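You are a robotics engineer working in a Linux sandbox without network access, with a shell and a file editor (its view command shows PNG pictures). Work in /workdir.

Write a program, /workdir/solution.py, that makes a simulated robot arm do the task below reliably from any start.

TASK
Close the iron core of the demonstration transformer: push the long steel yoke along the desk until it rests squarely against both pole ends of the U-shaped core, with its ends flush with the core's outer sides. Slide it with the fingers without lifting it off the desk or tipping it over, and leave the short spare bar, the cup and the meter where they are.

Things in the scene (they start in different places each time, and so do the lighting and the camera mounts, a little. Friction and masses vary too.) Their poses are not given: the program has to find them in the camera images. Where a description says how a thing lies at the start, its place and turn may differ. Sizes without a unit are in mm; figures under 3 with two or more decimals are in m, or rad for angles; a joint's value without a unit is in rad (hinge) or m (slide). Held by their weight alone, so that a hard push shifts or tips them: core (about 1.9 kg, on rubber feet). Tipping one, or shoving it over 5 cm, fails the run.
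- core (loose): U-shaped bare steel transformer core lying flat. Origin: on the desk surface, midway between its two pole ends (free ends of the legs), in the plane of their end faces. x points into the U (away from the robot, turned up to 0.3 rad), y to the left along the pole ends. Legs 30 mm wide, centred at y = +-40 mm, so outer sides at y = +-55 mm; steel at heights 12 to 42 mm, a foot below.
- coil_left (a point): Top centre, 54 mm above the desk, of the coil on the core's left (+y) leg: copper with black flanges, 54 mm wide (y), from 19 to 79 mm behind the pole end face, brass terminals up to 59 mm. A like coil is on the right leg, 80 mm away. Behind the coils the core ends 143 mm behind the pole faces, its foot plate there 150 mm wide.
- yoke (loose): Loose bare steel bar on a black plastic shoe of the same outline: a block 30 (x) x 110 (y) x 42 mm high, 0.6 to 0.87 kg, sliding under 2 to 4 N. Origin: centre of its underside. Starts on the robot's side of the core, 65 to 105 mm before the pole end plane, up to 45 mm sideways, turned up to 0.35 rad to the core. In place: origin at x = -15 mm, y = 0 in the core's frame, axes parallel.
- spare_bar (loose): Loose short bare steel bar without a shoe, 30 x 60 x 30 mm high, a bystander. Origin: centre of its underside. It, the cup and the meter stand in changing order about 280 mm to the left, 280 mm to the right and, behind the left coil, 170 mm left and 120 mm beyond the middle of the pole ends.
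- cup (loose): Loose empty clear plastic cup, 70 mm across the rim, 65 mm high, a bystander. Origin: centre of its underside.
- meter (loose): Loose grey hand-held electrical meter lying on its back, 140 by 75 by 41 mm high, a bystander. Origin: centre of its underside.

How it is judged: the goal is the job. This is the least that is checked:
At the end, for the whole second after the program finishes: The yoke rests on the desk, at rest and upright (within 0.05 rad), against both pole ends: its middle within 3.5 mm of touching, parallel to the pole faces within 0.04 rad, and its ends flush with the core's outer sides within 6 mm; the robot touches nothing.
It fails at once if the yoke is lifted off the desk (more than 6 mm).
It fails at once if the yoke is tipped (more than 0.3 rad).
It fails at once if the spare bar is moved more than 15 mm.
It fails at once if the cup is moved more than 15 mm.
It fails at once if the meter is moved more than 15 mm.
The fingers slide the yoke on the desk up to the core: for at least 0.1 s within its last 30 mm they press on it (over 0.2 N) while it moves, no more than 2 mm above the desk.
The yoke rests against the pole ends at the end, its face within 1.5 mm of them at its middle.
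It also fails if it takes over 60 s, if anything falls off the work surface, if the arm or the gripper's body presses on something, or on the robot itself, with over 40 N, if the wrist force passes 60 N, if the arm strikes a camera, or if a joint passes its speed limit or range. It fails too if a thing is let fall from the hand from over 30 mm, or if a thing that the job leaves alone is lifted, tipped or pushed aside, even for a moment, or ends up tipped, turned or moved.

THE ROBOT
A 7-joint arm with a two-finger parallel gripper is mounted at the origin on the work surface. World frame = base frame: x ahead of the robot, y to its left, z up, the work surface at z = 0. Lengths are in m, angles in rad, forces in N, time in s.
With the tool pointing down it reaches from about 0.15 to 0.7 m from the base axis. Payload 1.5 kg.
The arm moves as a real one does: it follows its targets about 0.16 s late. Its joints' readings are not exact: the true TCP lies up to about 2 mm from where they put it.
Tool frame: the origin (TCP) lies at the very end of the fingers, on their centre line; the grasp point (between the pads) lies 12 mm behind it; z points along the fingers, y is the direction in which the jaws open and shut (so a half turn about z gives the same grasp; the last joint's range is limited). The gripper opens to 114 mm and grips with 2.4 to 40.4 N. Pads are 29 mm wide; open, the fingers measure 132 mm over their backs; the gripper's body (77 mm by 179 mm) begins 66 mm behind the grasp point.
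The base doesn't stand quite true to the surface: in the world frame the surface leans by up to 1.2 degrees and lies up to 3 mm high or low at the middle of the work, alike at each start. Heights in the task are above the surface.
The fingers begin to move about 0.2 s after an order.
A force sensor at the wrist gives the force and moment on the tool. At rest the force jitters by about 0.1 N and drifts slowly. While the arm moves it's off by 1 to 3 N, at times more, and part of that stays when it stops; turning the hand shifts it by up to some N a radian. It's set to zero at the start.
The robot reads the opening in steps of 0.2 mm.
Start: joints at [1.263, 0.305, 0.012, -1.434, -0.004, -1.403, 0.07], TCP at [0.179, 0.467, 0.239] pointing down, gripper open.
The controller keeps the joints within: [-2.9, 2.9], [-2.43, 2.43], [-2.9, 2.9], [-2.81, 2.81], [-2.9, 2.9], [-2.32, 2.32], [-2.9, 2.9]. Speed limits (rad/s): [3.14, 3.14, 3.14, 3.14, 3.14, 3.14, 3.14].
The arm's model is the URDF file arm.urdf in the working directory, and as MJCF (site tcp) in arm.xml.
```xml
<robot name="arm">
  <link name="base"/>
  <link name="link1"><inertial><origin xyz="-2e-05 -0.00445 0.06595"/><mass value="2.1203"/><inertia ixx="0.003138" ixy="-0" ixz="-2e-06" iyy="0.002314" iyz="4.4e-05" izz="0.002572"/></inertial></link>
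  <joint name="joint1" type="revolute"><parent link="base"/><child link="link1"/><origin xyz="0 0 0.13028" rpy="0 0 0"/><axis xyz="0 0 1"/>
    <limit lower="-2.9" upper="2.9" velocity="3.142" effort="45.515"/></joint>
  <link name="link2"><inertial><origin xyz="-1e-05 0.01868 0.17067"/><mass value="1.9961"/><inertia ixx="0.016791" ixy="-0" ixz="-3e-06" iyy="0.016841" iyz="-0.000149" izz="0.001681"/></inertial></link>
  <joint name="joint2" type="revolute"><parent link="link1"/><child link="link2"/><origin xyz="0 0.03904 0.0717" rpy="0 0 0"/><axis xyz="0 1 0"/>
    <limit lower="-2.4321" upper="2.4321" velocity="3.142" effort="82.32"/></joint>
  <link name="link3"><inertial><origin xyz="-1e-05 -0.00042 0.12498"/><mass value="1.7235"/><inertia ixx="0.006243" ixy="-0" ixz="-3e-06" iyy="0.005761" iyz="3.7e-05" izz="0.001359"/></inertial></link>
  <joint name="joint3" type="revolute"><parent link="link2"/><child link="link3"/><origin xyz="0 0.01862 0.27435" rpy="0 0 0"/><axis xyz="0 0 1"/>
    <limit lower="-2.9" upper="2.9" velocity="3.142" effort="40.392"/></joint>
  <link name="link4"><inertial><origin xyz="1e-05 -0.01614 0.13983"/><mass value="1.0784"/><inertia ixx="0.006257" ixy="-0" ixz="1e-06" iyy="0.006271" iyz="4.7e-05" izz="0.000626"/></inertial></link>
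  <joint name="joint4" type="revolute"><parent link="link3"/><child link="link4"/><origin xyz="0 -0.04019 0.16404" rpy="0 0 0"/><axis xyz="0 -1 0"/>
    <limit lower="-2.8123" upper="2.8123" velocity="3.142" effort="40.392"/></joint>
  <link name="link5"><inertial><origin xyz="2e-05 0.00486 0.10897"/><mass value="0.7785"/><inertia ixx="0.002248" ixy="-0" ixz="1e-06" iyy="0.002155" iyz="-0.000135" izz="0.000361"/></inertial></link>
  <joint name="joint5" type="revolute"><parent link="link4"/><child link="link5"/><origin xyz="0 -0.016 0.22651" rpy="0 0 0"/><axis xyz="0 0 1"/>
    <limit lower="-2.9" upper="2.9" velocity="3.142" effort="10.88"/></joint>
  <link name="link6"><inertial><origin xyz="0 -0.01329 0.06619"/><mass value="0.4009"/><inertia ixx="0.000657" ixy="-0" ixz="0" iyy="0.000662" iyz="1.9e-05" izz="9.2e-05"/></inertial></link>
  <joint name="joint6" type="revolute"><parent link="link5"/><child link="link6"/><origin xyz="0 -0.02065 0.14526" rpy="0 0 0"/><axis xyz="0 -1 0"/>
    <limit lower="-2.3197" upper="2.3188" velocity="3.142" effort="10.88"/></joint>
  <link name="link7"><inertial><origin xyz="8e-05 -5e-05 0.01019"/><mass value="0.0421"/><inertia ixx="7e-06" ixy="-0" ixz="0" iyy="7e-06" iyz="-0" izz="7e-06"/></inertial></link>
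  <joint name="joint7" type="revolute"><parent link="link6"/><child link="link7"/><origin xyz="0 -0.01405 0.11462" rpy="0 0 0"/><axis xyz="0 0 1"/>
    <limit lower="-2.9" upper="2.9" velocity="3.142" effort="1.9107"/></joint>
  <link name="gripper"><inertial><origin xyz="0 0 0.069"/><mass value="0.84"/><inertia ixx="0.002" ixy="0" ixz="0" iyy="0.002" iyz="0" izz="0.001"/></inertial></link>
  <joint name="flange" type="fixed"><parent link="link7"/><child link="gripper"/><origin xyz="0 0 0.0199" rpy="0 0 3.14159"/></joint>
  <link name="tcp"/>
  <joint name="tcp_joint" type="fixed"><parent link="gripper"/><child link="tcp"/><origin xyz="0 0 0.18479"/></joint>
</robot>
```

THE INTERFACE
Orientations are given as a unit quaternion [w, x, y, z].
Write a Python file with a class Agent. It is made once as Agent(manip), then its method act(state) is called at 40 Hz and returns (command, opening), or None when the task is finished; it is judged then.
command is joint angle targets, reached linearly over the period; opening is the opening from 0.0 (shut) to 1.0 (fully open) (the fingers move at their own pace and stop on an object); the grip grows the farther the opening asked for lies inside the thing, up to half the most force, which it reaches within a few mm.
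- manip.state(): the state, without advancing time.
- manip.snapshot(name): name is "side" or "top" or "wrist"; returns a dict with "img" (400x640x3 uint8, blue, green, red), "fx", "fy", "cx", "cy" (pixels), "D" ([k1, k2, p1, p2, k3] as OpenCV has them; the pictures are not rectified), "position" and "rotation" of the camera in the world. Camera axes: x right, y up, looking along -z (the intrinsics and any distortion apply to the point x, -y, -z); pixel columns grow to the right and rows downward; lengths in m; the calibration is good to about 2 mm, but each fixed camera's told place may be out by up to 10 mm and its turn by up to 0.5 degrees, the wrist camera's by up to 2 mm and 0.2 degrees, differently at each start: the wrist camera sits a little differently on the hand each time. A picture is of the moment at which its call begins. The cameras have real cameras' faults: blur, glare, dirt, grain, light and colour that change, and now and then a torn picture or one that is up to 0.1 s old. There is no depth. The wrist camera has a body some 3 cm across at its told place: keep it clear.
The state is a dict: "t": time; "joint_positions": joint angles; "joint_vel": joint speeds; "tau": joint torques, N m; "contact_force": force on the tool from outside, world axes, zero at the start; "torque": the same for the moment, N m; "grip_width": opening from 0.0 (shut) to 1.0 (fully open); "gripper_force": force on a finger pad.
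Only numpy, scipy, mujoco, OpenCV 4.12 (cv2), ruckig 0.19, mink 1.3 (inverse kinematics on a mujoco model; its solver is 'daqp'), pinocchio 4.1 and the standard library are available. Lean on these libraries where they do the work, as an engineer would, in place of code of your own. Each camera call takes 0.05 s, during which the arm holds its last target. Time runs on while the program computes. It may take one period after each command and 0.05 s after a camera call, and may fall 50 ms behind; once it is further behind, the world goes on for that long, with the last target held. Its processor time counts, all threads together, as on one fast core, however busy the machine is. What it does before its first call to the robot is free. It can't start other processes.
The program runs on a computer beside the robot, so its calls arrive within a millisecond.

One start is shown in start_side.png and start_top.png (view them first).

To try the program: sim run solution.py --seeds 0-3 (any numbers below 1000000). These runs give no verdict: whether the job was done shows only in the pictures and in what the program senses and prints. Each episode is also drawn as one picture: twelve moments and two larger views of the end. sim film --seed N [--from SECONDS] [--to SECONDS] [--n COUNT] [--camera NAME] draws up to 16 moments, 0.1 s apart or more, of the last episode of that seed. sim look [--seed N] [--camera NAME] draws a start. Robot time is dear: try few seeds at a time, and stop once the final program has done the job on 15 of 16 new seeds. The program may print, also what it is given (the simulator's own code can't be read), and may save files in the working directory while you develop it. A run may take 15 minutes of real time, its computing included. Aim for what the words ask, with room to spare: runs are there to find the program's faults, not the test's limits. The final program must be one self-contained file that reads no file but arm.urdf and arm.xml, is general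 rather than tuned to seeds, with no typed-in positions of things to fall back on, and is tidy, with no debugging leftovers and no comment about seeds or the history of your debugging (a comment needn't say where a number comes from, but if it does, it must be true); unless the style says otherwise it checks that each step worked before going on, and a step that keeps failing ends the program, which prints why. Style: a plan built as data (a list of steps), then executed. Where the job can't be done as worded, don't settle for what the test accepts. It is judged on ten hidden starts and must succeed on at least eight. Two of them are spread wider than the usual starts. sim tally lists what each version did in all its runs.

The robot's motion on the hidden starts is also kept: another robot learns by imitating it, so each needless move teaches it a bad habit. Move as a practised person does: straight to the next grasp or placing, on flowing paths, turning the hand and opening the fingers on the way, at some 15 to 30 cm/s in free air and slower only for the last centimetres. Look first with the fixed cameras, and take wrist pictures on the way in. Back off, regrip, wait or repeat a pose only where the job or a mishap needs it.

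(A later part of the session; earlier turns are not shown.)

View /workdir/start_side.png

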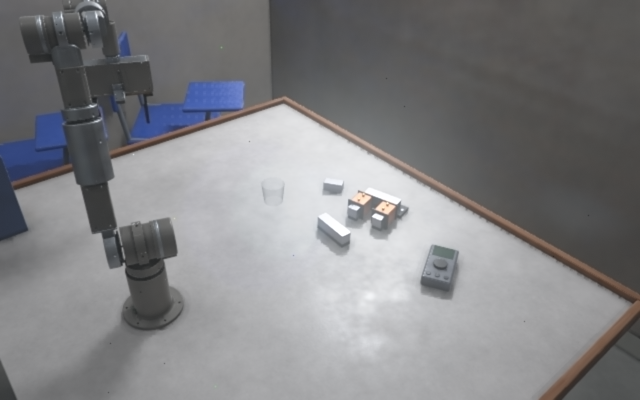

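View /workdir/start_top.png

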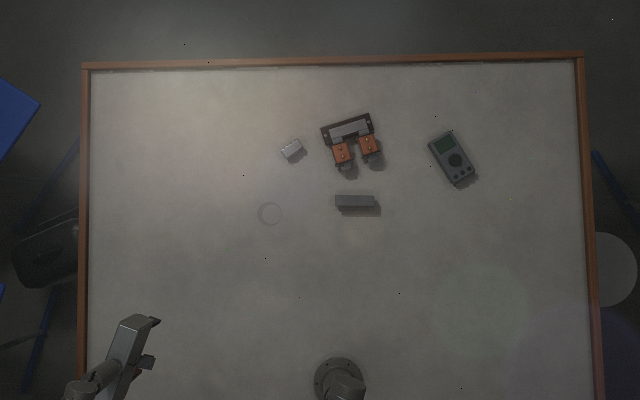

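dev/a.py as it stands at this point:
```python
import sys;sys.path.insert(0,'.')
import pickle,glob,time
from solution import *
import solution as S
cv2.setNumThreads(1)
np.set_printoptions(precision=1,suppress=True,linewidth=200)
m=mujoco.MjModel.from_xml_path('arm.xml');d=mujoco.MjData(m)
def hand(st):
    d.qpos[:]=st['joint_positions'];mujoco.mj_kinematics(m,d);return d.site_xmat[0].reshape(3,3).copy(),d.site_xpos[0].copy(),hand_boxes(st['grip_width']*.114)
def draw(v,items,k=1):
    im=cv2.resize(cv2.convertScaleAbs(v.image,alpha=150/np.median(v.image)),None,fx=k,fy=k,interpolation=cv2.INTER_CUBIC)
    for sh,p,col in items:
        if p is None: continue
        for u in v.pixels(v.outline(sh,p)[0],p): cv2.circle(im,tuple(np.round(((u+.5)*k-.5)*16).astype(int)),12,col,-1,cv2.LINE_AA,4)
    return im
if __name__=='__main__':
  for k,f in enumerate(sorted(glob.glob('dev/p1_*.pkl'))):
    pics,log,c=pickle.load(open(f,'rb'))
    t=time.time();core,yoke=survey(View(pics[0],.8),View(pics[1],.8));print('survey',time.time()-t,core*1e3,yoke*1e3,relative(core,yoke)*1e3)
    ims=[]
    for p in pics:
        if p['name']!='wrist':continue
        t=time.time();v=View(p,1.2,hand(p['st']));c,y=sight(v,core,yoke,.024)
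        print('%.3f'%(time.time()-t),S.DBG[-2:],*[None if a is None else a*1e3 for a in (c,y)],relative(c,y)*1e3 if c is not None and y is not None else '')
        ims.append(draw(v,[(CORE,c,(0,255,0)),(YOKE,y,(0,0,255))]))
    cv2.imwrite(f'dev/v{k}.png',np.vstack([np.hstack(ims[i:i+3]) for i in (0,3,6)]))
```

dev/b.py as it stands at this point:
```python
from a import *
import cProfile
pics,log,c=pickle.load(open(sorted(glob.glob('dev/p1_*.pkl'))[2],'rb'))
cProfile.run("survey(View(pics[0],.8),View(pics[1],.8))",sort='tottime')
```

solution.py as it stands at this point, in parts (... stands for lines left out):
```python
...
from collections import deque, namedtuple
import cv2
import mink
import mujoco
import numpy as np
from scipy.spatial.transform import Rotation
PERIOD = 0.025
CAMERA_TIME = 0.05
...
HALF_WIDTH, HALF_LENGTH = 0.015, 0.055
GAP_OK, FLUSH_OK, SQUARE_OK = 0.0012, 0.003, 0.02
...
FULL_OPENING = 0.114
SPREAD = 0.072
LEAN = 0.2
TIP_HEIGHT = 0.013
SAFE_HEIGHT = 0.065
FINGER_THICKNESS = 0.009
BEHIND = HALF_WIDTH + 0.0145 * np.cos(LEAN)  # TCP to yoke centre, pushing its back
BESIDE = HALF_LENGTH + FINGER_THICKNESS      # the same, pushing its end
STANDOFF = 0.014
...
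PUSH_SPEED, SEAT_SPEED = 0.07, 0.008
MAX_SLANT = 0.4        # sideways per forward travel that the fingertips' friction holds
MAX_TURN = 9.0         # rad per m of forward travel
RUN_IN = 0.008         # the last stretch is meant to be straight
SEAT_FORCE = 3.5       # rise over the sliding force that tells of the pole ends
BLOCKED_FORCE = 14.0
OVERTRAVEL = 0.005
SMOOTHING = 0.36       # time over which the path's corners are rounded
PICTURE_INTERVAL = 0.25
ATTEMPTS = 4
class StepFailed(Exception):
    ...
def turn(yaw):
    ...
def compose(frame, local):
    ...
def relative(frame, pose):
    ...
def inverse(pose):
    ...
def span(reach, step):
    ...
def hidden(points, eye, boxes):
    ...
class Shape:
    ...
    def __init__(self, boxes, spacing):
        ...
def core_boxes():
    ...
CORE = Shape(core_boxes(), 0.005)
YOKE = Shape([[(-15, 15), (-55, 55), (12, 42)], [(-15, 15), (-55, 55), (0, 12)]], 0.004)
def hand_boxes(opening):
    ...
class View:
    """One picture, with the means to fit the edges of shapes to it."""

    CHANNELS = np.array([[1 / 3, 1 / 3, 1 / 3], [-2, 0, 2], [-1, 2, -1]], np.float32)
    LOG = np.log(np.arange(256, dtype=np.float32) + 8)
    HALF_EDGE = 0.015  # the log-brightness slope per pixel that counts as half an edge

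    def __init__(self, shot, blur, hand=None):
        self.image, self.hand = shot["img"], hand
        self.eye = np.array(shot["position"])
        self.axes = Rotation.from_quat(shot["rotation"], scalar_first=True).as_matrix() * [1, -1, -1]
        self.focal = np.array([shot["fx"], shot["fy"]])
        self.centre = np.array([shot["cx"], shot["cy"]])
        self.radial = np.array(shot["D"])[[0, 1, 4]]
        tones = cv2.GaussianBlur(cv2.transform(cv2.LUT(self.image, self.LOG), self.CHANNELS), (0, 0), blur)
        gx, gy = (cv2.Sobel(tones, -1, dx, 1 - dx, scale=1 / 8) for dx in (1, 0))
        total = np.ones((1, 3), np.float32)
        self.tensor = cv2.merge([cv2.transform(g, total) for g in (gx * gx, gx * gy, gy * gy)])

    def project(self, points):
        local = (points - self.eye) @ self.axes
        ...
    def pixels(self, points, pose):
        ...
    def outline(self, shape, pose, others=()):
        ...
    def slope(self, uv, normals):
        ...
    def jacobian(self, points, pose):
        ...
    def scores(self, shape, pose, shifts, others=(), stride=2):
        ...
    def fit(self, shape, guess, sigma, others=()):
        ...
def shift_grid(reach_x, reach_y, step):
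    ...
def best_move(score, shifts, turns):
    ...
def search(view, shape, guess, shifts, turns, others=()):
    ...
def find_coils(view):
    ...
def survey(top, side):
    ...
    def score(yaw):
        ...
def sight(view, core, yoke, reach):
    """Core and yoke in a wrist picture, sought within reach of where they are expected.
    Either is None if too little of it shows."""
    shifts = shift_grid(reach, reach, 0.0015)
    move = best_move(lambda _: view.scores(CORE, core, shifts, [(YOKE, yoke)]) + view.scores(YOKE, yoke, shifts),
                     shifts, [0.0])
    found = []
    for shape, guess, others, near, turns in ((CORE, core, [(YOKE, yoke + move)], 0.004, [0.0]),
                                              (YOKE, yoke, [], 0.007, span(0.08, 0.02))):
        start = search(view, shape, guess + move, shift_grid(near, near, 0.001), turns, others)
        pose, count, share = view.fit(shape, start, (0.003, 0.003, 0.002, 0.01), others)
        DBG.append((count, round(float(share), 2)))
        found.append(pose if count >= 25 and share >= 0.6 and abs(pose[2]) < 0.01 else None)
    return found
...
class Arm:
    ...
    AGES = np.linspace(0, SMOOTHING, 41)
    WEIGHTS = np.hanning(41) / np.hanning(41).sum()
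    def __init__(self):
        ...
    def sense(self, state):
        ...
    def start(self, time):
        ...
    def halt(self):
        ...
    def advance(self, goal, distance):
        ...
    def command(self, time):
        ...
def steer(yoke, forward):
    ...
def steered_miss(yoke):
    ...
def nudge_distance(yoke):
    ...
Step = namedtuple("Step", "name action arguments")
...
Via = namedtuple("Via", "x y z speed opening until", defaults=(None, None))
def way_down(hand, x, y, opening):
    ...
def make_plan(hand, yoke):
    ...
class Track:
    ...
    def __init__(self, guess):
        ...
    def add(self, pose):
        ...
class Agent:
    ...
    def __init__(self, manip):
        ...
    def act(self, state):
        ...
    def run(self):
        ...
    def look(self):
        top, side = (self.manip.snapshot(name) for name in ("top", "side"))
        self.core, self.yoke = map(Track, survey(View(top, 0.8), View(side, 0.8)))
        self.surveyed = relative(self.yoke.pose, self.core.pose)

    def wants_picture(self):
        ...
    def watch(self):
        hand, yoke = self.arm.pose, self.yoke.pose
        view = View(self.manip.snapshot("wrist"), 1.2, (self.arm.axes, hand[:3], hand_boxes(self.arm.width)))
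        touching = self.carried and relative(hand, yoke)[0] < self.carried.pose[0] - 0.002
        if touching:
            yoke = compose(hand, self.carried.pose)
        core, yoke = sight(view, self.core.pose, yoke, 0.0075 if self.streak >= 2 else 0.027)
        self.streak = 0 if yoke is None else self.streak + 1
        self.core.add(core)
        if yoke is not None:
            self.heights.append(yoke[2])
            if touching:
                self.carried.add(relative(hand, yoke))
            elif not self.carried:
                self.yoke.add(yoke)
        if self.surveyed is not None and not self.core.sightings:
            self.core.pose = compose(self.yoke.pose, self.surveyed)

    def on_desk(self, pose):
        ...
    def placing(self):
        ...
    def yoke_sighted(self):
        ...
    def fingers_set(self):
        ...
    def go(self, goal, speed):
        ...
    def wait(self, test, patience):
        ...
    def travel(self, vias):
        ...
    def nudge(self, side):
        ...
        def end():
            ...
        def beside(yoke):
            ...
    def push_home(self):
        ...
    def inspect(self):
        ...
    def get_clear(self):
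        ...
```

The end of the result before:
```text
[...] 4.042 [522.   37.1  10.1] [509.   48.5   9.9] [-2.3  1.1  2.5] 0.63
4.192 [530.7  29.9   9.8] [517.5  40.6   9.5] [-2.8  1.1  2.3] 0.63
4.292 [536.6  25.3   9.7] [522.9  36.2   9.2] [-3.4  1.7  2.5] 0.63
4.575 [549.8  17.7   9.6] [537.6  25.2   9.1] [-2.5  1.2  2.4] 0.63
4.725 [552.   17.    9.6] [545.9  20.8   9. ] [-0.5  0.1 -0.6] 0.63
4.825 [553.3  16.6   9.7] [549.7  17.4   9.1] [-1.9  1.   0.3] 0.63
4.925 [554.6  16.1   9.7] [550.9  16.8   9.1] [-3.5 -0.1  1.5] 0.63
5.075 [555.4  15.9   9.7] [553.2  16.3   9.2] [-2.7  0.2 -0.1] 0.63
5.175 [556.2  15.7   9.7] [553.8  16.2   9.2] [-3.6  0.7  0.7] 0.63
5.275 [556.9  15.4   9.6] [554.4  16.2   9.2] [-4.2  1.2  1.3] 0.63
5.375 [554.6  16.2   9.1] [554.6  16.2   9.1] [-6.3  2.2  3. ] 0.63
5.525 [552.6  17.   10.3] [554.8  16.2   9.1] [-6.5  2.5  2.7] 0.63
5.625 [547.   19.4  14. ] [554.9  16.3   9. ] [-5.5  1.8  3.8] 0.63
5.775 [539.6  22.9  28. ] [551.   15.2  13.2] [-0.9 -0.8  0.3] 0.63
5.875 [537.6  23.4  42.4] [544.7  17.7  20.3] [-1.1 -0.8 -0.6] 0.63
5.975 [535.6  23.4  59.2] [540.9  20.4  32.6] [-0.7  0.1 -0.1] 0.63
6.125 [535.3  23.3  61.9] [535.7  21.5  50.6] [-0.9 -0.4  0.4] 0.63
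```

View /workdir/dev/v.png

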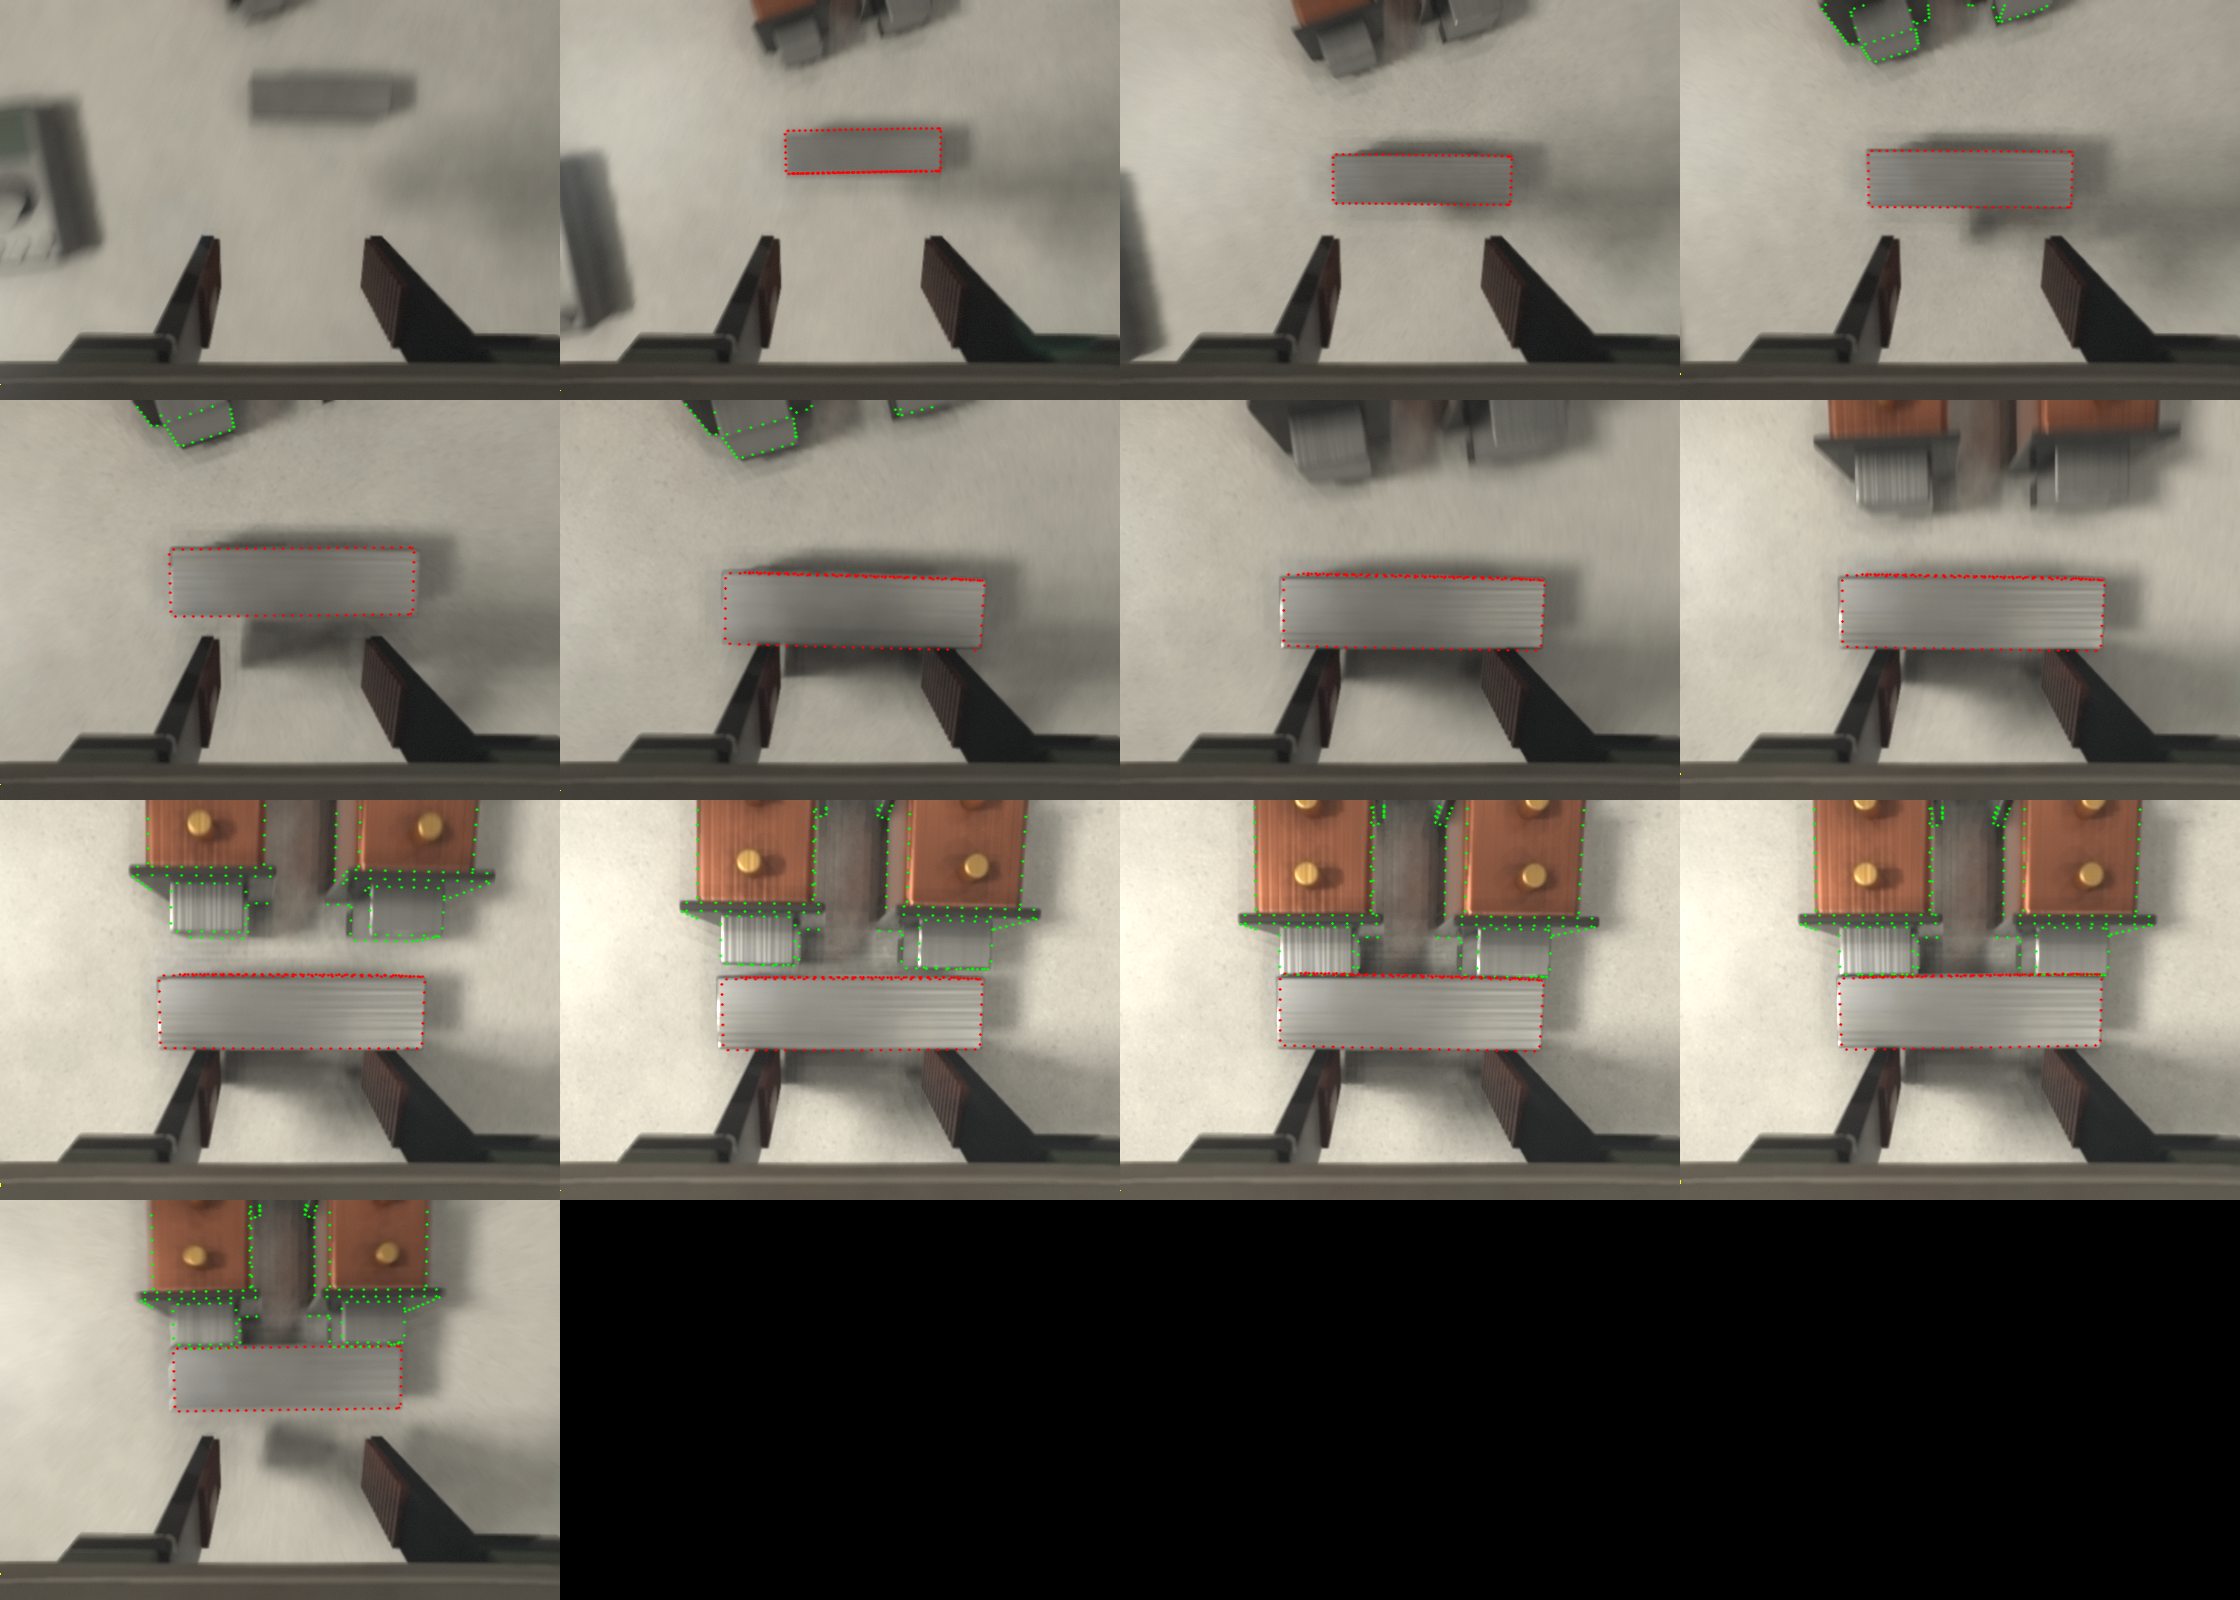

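```bash
cd /workdir; cat > dev/b.py <<'E'
from a import *
r=pickle.load(open(sorted(glob.glob('dev/r_*.pkl'))[0],'rb'))
w=[p for p in r['pics'] if p['name']=='wrist']
rows=[]
for i in (4,10):
    p=w[i];v=View(p,1.2,hand(p['st']));k=6
    a=draw(v,[(YOKE,p['found'][1],(0,0,255))],k)
    b=cv2.resize(cv2.cvtColor(cv2.convertScaleAbs(np.sqrt(v.tensor[...,0]+v.tensor[...,2]),alpha=4000),8),None,fx=k,fy=k)
    y=135 if i==4 else 160
    rows+=[x[y*k:(y+100)*k,205*k:500*k] for x in (a,b)]
cv2.imwrite('dev/v.png',np.vstack(rows))
E
python dev/b.py
```

View /workdir/dev/v.png

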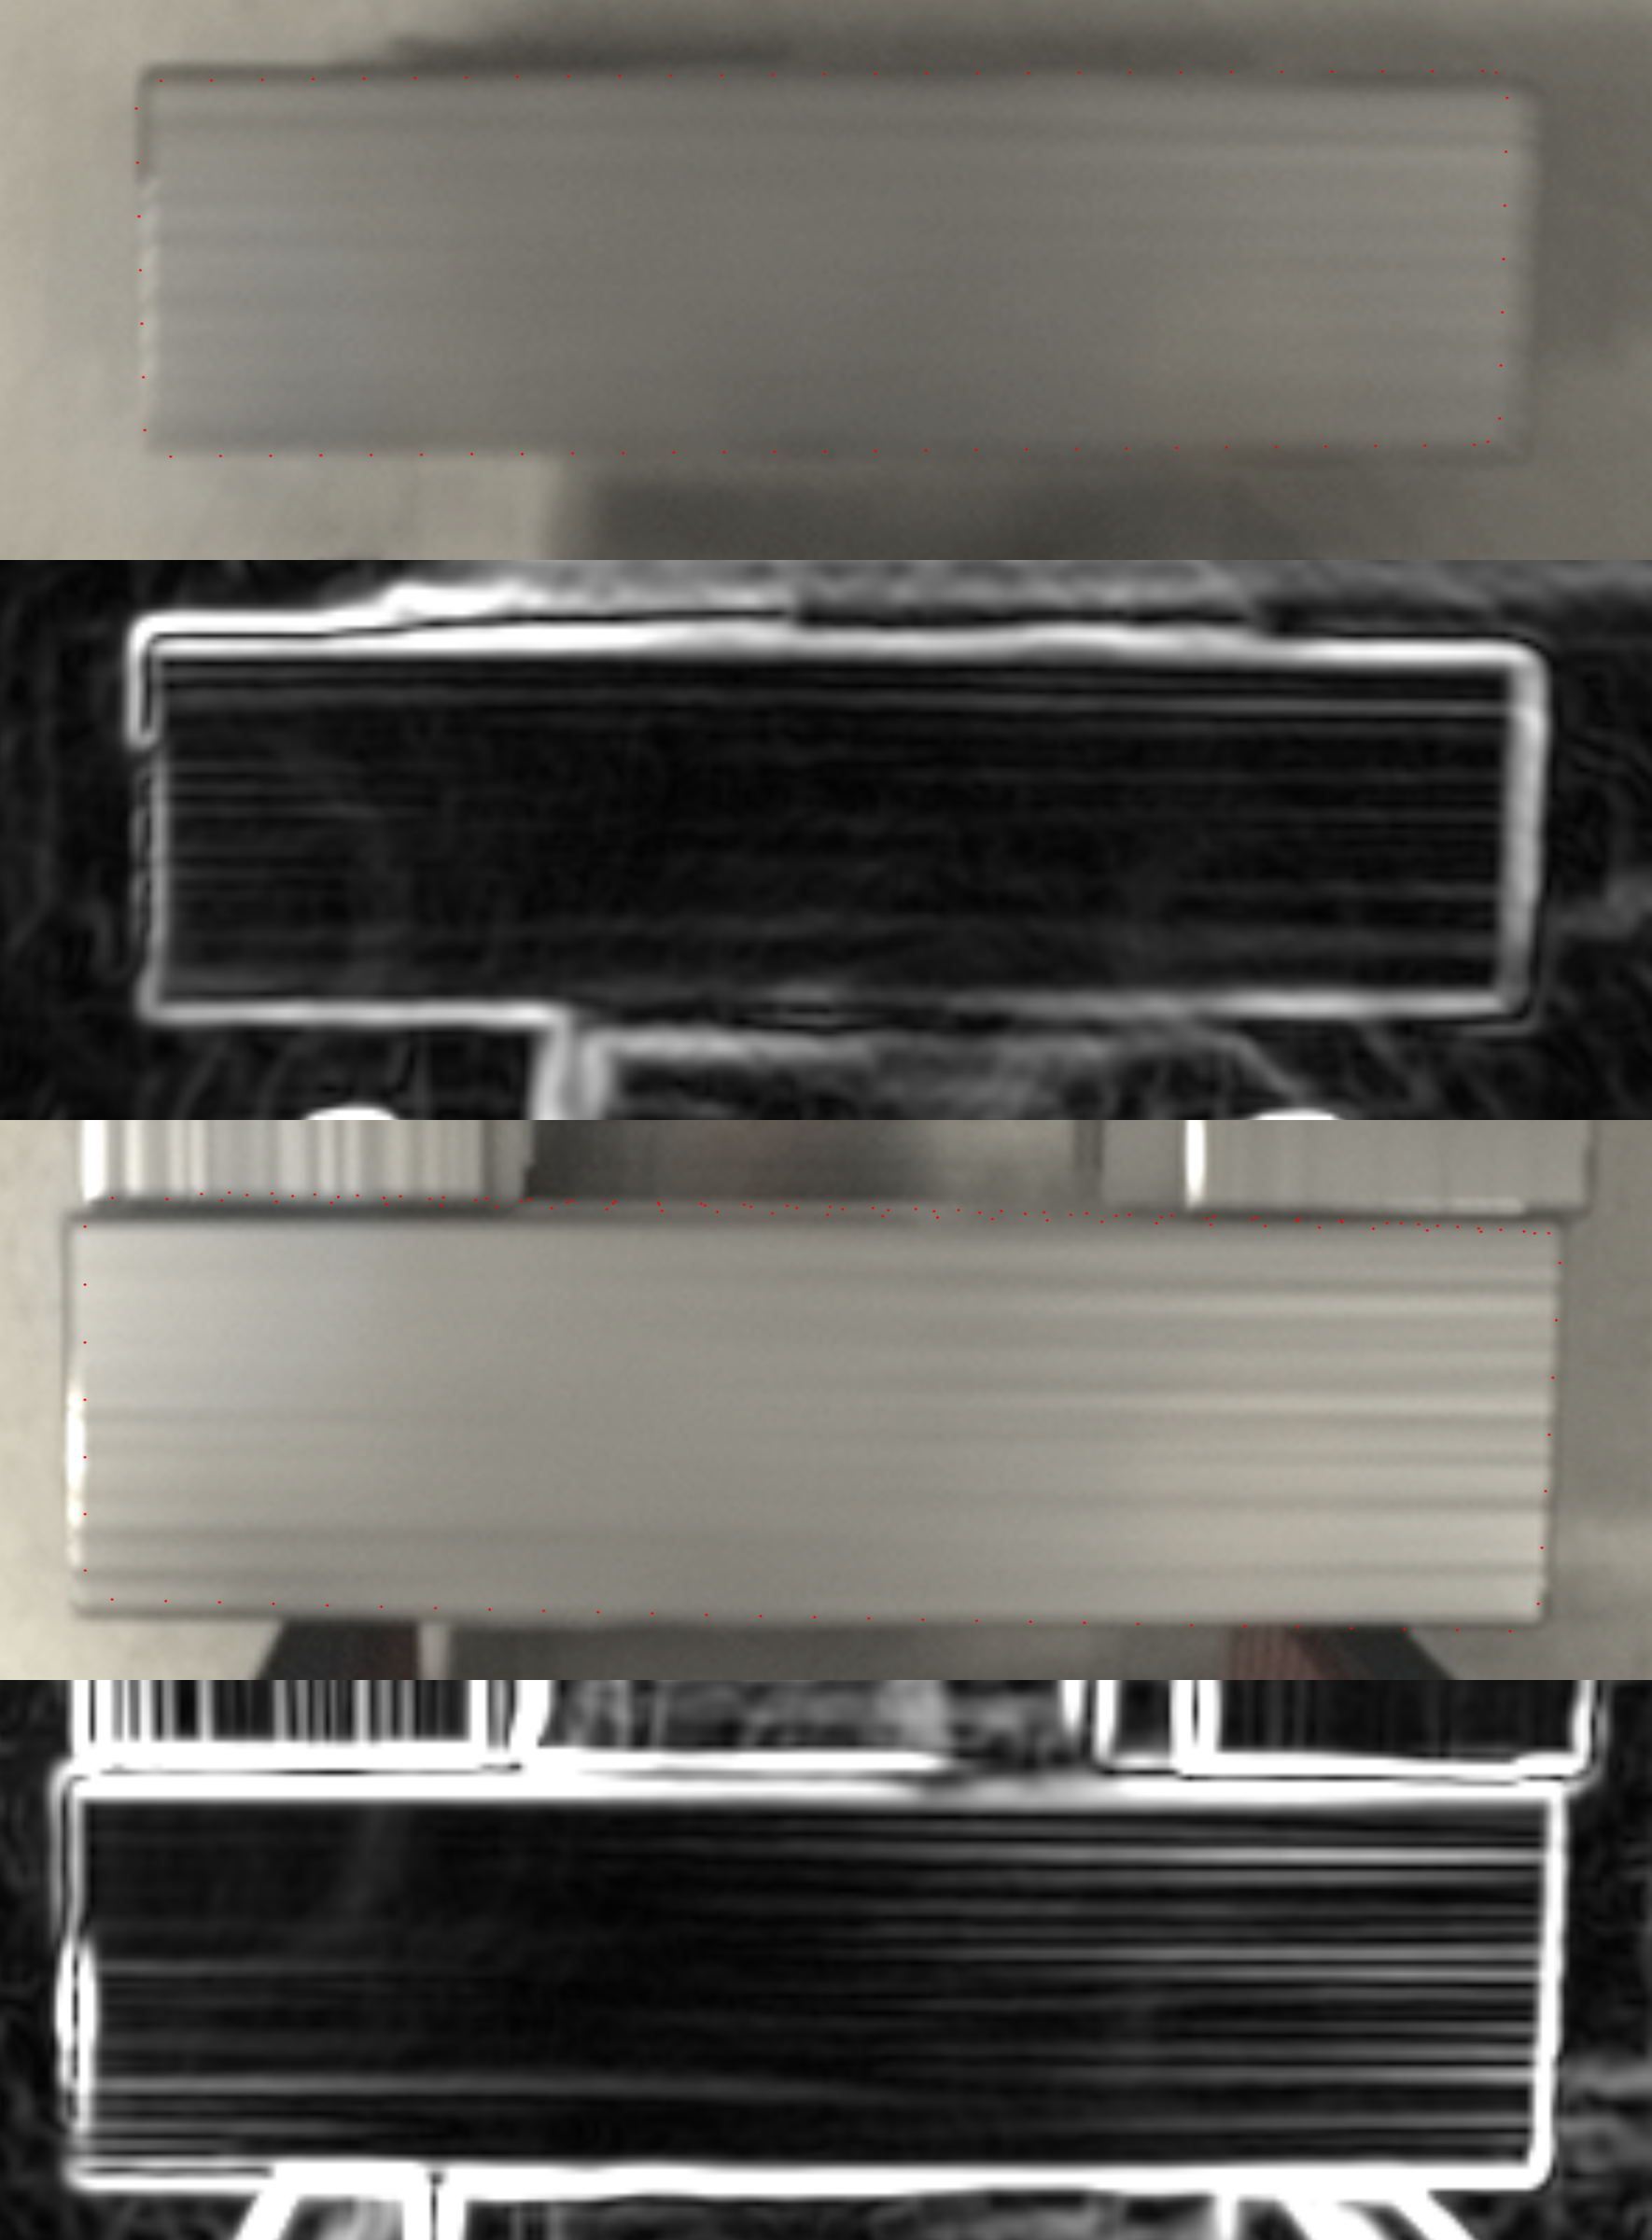

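```bash
cd /workdir; cat > dev/ed.py <<'E'
class Ed:
    def __enter__(s): s.s=open('/workdir/solution.py').read();return s
    def __call__(s,a,b):
        assert s.s.count(a)==1,(s.s.count(a),a)
        s.s=s.s.replace(a,b)
    def between(s,a,b,new):
        i=s.s.index(a);j=s.s.index(b,i);s.s=s.s[:i]+new+s.s[j:]
    def __exit__(s,t,*a):
        if t is None: open('/workdir/solution.py','w').write(s.s)
E
cd dev; python - <<'E'
from ed import Ed
with Ed() as r:
    r("def __init__(self, shot, blur, hand=None):","def __init__(self, shot, hand=None):")
    r("self.CHANNELS), (0, 0), blur)","self.CHANNELS), (5, 5), 0.8)")
    r("(gx * gx, gx * gy, gy * gy)])\n","""(gx * gx, gx * gy, gy * gy)])
        if hand:  # from close by a bevel shows as a thin line: merge its two flanks
            self.tensor = cv2.GaussianBlur(self.tensor, (0, 0), 1.6)
""")
    r("View(top, 0.8), View(side, 0.8)","View(top), View(side)")
    r('snapshot("wrist"), 1.2, ','snapshot("wrist"), ')
    r("sight(view, self.core.pose, yoke, ","sight(view, self.on_desk(self.core.pose), self.on_desk(yoke), ")
    r("(0.003, 0.003, 0.002, 0.01), others","(0.003, 0.003, 0.001, 0.015), others")
E
cd ..; sed -i 's/View(p,1.2,/View(p,/; s/,\.8)/)/g' dev/a.py dev/show.py
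cat > dev/re.py.txt <<'E'
from a import *
for n in sys.argv[1:]:
  r=pickle.load(open(sorted(glob.glob('dev/r_*.pkl'))[int(n)],'rb'))
  for p in r['pics']:
    if p['name']!='wrist':continue
    g=[a*[1,1,0,1] for a in p['guess'][:2]];h=hand(p['st']);t=time.process_time()
    c,y=sight(View(p,h),*g,p['guess'][2]);t=time.process_time()-t
    H=np.append(h[1],np.arctan2(h[0][1,0],h[0][0,0]))
    print('%.2f %.3f'%(p['st']['t'],t),S.DBG[-2:],*[None if a is None else a*1e3 for a in (c,y)],relative(c,y)*1e3 if c is not None and y is not None else '','' if y is None else relative(H,y)*1e3)
E
mv dev/re.py.txt dev/refit.py; export OMP_NUM_THREADS=1; python dev/refit.py 0; python dev/a.py
```

```text
2.44 0.045 [(21, 0.38), (133, 0.45)] None None  
2.72 0.027 [(121, 0.46), (125, 0.68)] None [ 523.9   47.    -0.5 -570.6]  [  57.8  -14.9 -117.2  -12.5]
2.99 0.029 [(116, 0.48), (71, 0.92)] None [ 522.7   47.4   -0.7 -564.7]  [ 40.  -10.4 -82.   -8.4]
3.27 0.037 [(66, 0.65), (70, 0.73)] [ 597.6    7.     0.  -244.7] [ 522.7   47.7   -0.8 -563. ] [ -82.5   21.3   -0.8 -318.3] [ 40.6  -0.2 -53.1 -16.9]
3.54 0.027 [(30, 0.9), (70, 0.6)] [ 596.9    7.    -0.  -253.2] [ 522.4   47.7   -0.4 -568.5] [ -82.3   20.7   -0.3 -315.3] [ 39.6   0.3 -20.8 -17.9]
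3.82 0.030 [(47, 0.79), (130, 0.56)] [ 597.6    6.8    0.  -243. ] None  
4.09 0.029 [(103, 0.36), (130, 0.52)] None None  
4.37 0.031 [(154, 0.37), (130, 0.55)] None None  
4.65 0.027 [(149, 0.62), (130, 0.7)] [ 596.9    6.5   -0.5 -244.6] [ 567.    20.4   -0.5 -229.6] [-32.4   6.3  -0.1  15. ] [28.   2.7 -9.2  1.2]
4.92 0.026 [(171, 0.73), (130, 0.68)] [ 597.     6.9    0.3 -244.1] [ 578.    13.2   -1.9 -217.4] [-20.    1.5  -2.3  26.6] [ 27.2   2.5 -11.1   7.5]
5.42 0.027 [(186, 0.72), (130, 0.79)] [ 597.     7.     0.4 -244.4] [ 582.7   12.7   -0.2 -243.7] [-15.2   2.1  -0.6   0.8] [28.1  3.2 -9.3 -6.3]
5.70 0.030 [(188, 0.66), (130, 0.85)] [ 597.     6.9    0.3 -243.6] [ 582.9   12.3   -0.1 -243.2] [-15.    1.8  -0.4   0.4] [28.5  2.9 -9.8  1.2]
5.97 0.025 [(158, 0.63), (70, 0.8)] [ 597.3    6.9   -1.4 -245.4] [ 581.9   13.    -0.1 -246.8] [-16.4   2.2   1.3  -1.5] [ 41.5   3.4 -32.7  12.6]
survey 0.39661216735839844 [548.8  33.1  -0.   55.6] [ 449.4   22.6   -0.  -189.2] [ -99.8   -4.9    0.  -244.8]
0.032 [(74, 0.46), (166, 0.63)] None [ 451.5   35.4   -0.4 -156.5] 
0.041 [(141, 0.32), (160, 0.5)] None None 
0.034 [(131, 0.37), (147, 0.54)] None None 
0.032 [(197, 0.68), (68, 1.0)] [552.8  42.4  -0.2  55.3] [ 451.2   31.9    0.1 -186. ] [-102.    -4.9    0.3 -241.3]
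0.028 [(110, 0.54), (68, 0.82)] None [ 451.1   32.     0.7 -185.7] 
0.026 [(0, 0.0), (130, 0.85)] None [ 451.9   31.2   -1.1 -186.5] 
0.044 [(26, 0.81), (70, 0.99)] [552.9  42.2   0.   54.4] [ 451.2   31.6   -0.  -184.7] [-102.1   -5.1   -0.  -239.1]
0.044 [(303, 0.53), (56, 0.55)] None None 
0.037 [(161, 0.65), (161, 0.68)] [552.6  42.3   0.   57.6] [ 450.6   30.9   -0.3 -191.8] [-102.4   -5.5   -0.3 -249.4]
survey 0.5556139945983887 [ 608.9   15.5    0.  -241.1] [ 533.3   55.4   -0.  -548.7] [ -83.    20.7   -0.  -307.5]
0.037 [(12, 0.67), (163, 0.21)] None None 
0.033 [(64, 0.25), (163, 0.48)] None None 
0.036 [(96, 0.22), (126, 0.52)] None None 
0.036 [(182, 0.73), (68, 0.91)] [ 597.2    7.1   -0.2 -244.4] [ 522.9   47.2   -0.4 -555.9] [ -81.8   20.9   -0.1 -311.5]
0.038 [(162, 0.64), (68, 0.81)] [ 598.     6.8   -0.7 -250.6] [ 522.8   47.2   -0.5 -556.8] [ -82.9   20.5    0.2 -306.2]
0.030 [(0, 0.0), (131, 0.79)] None [ 523.7   46.8   -1.6 -555.5] 
0.030 [(72, 0.69), (68, 0.99)] [ 597.4    6.3    0.1 -238.2] [ 523.    47.3   -0.8 -557. ] [ -82.    22.3   -0.9 -318.8]
0.045 [(344, 0.63), (79, 0.38)] [ 596.8    6.8    0.4 -244.2] None 
0.041 [(159, 0.75), (163, 0.72)] [ 596.9    7.     0.2 -243. ] [ 522.3   46.2   -0.9 -562.4] [ -81.9   20.1   -1.1 -319.4]
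survey 0.3170151710510254 [553.3   8.6  -0.  270.3] [467.6 -20.9  -0.  194.8] [-90.5  -5.5   0.  -75.5]
0.040 [(78, 0.31), (141, 0.57)] None None 
0.049 [(199, 0.33), (167, 0.71)] None [473.4 -13.2   0.2 227.9] 
0.041 [(176, 0.4), (147, 0.86)] None [475.  -18.6  -0.4 210.7] 
0.038 [(184, 0.76), (70, 0.94)] [563.7  10.8  -0.3 274.7] [475.1 -20.2  -0.  204.5] [-93.7  -5.8   0.3 -70.2]
0.034 [(93, 0.55), (128, 0.65)] None [475.3 -20.4   0.3 180.7] 
0.033 [(0, 0.0), (133, 0.61)] None [476.3 -20.6   0.9 211.5] 
0.037 [(21, 0.76), (104, 0.92)] None [475.5 -20.6   1.2 204.1] 
0.052 [(296, 0.61), (72, 0.67)] [563.4  11.1   0.9 268.6] [474.7 -20.4   0.2 204.1] [-93.9  -6.9  -0.7 -64.5]
0.043 [(139, 0.62), (156, 0.75)] [563.9  11.2   0.5 272.4] [475.4 -21.6  -1.3 203.6] [-94.1  -7.7  -1.8 -68.8]
```

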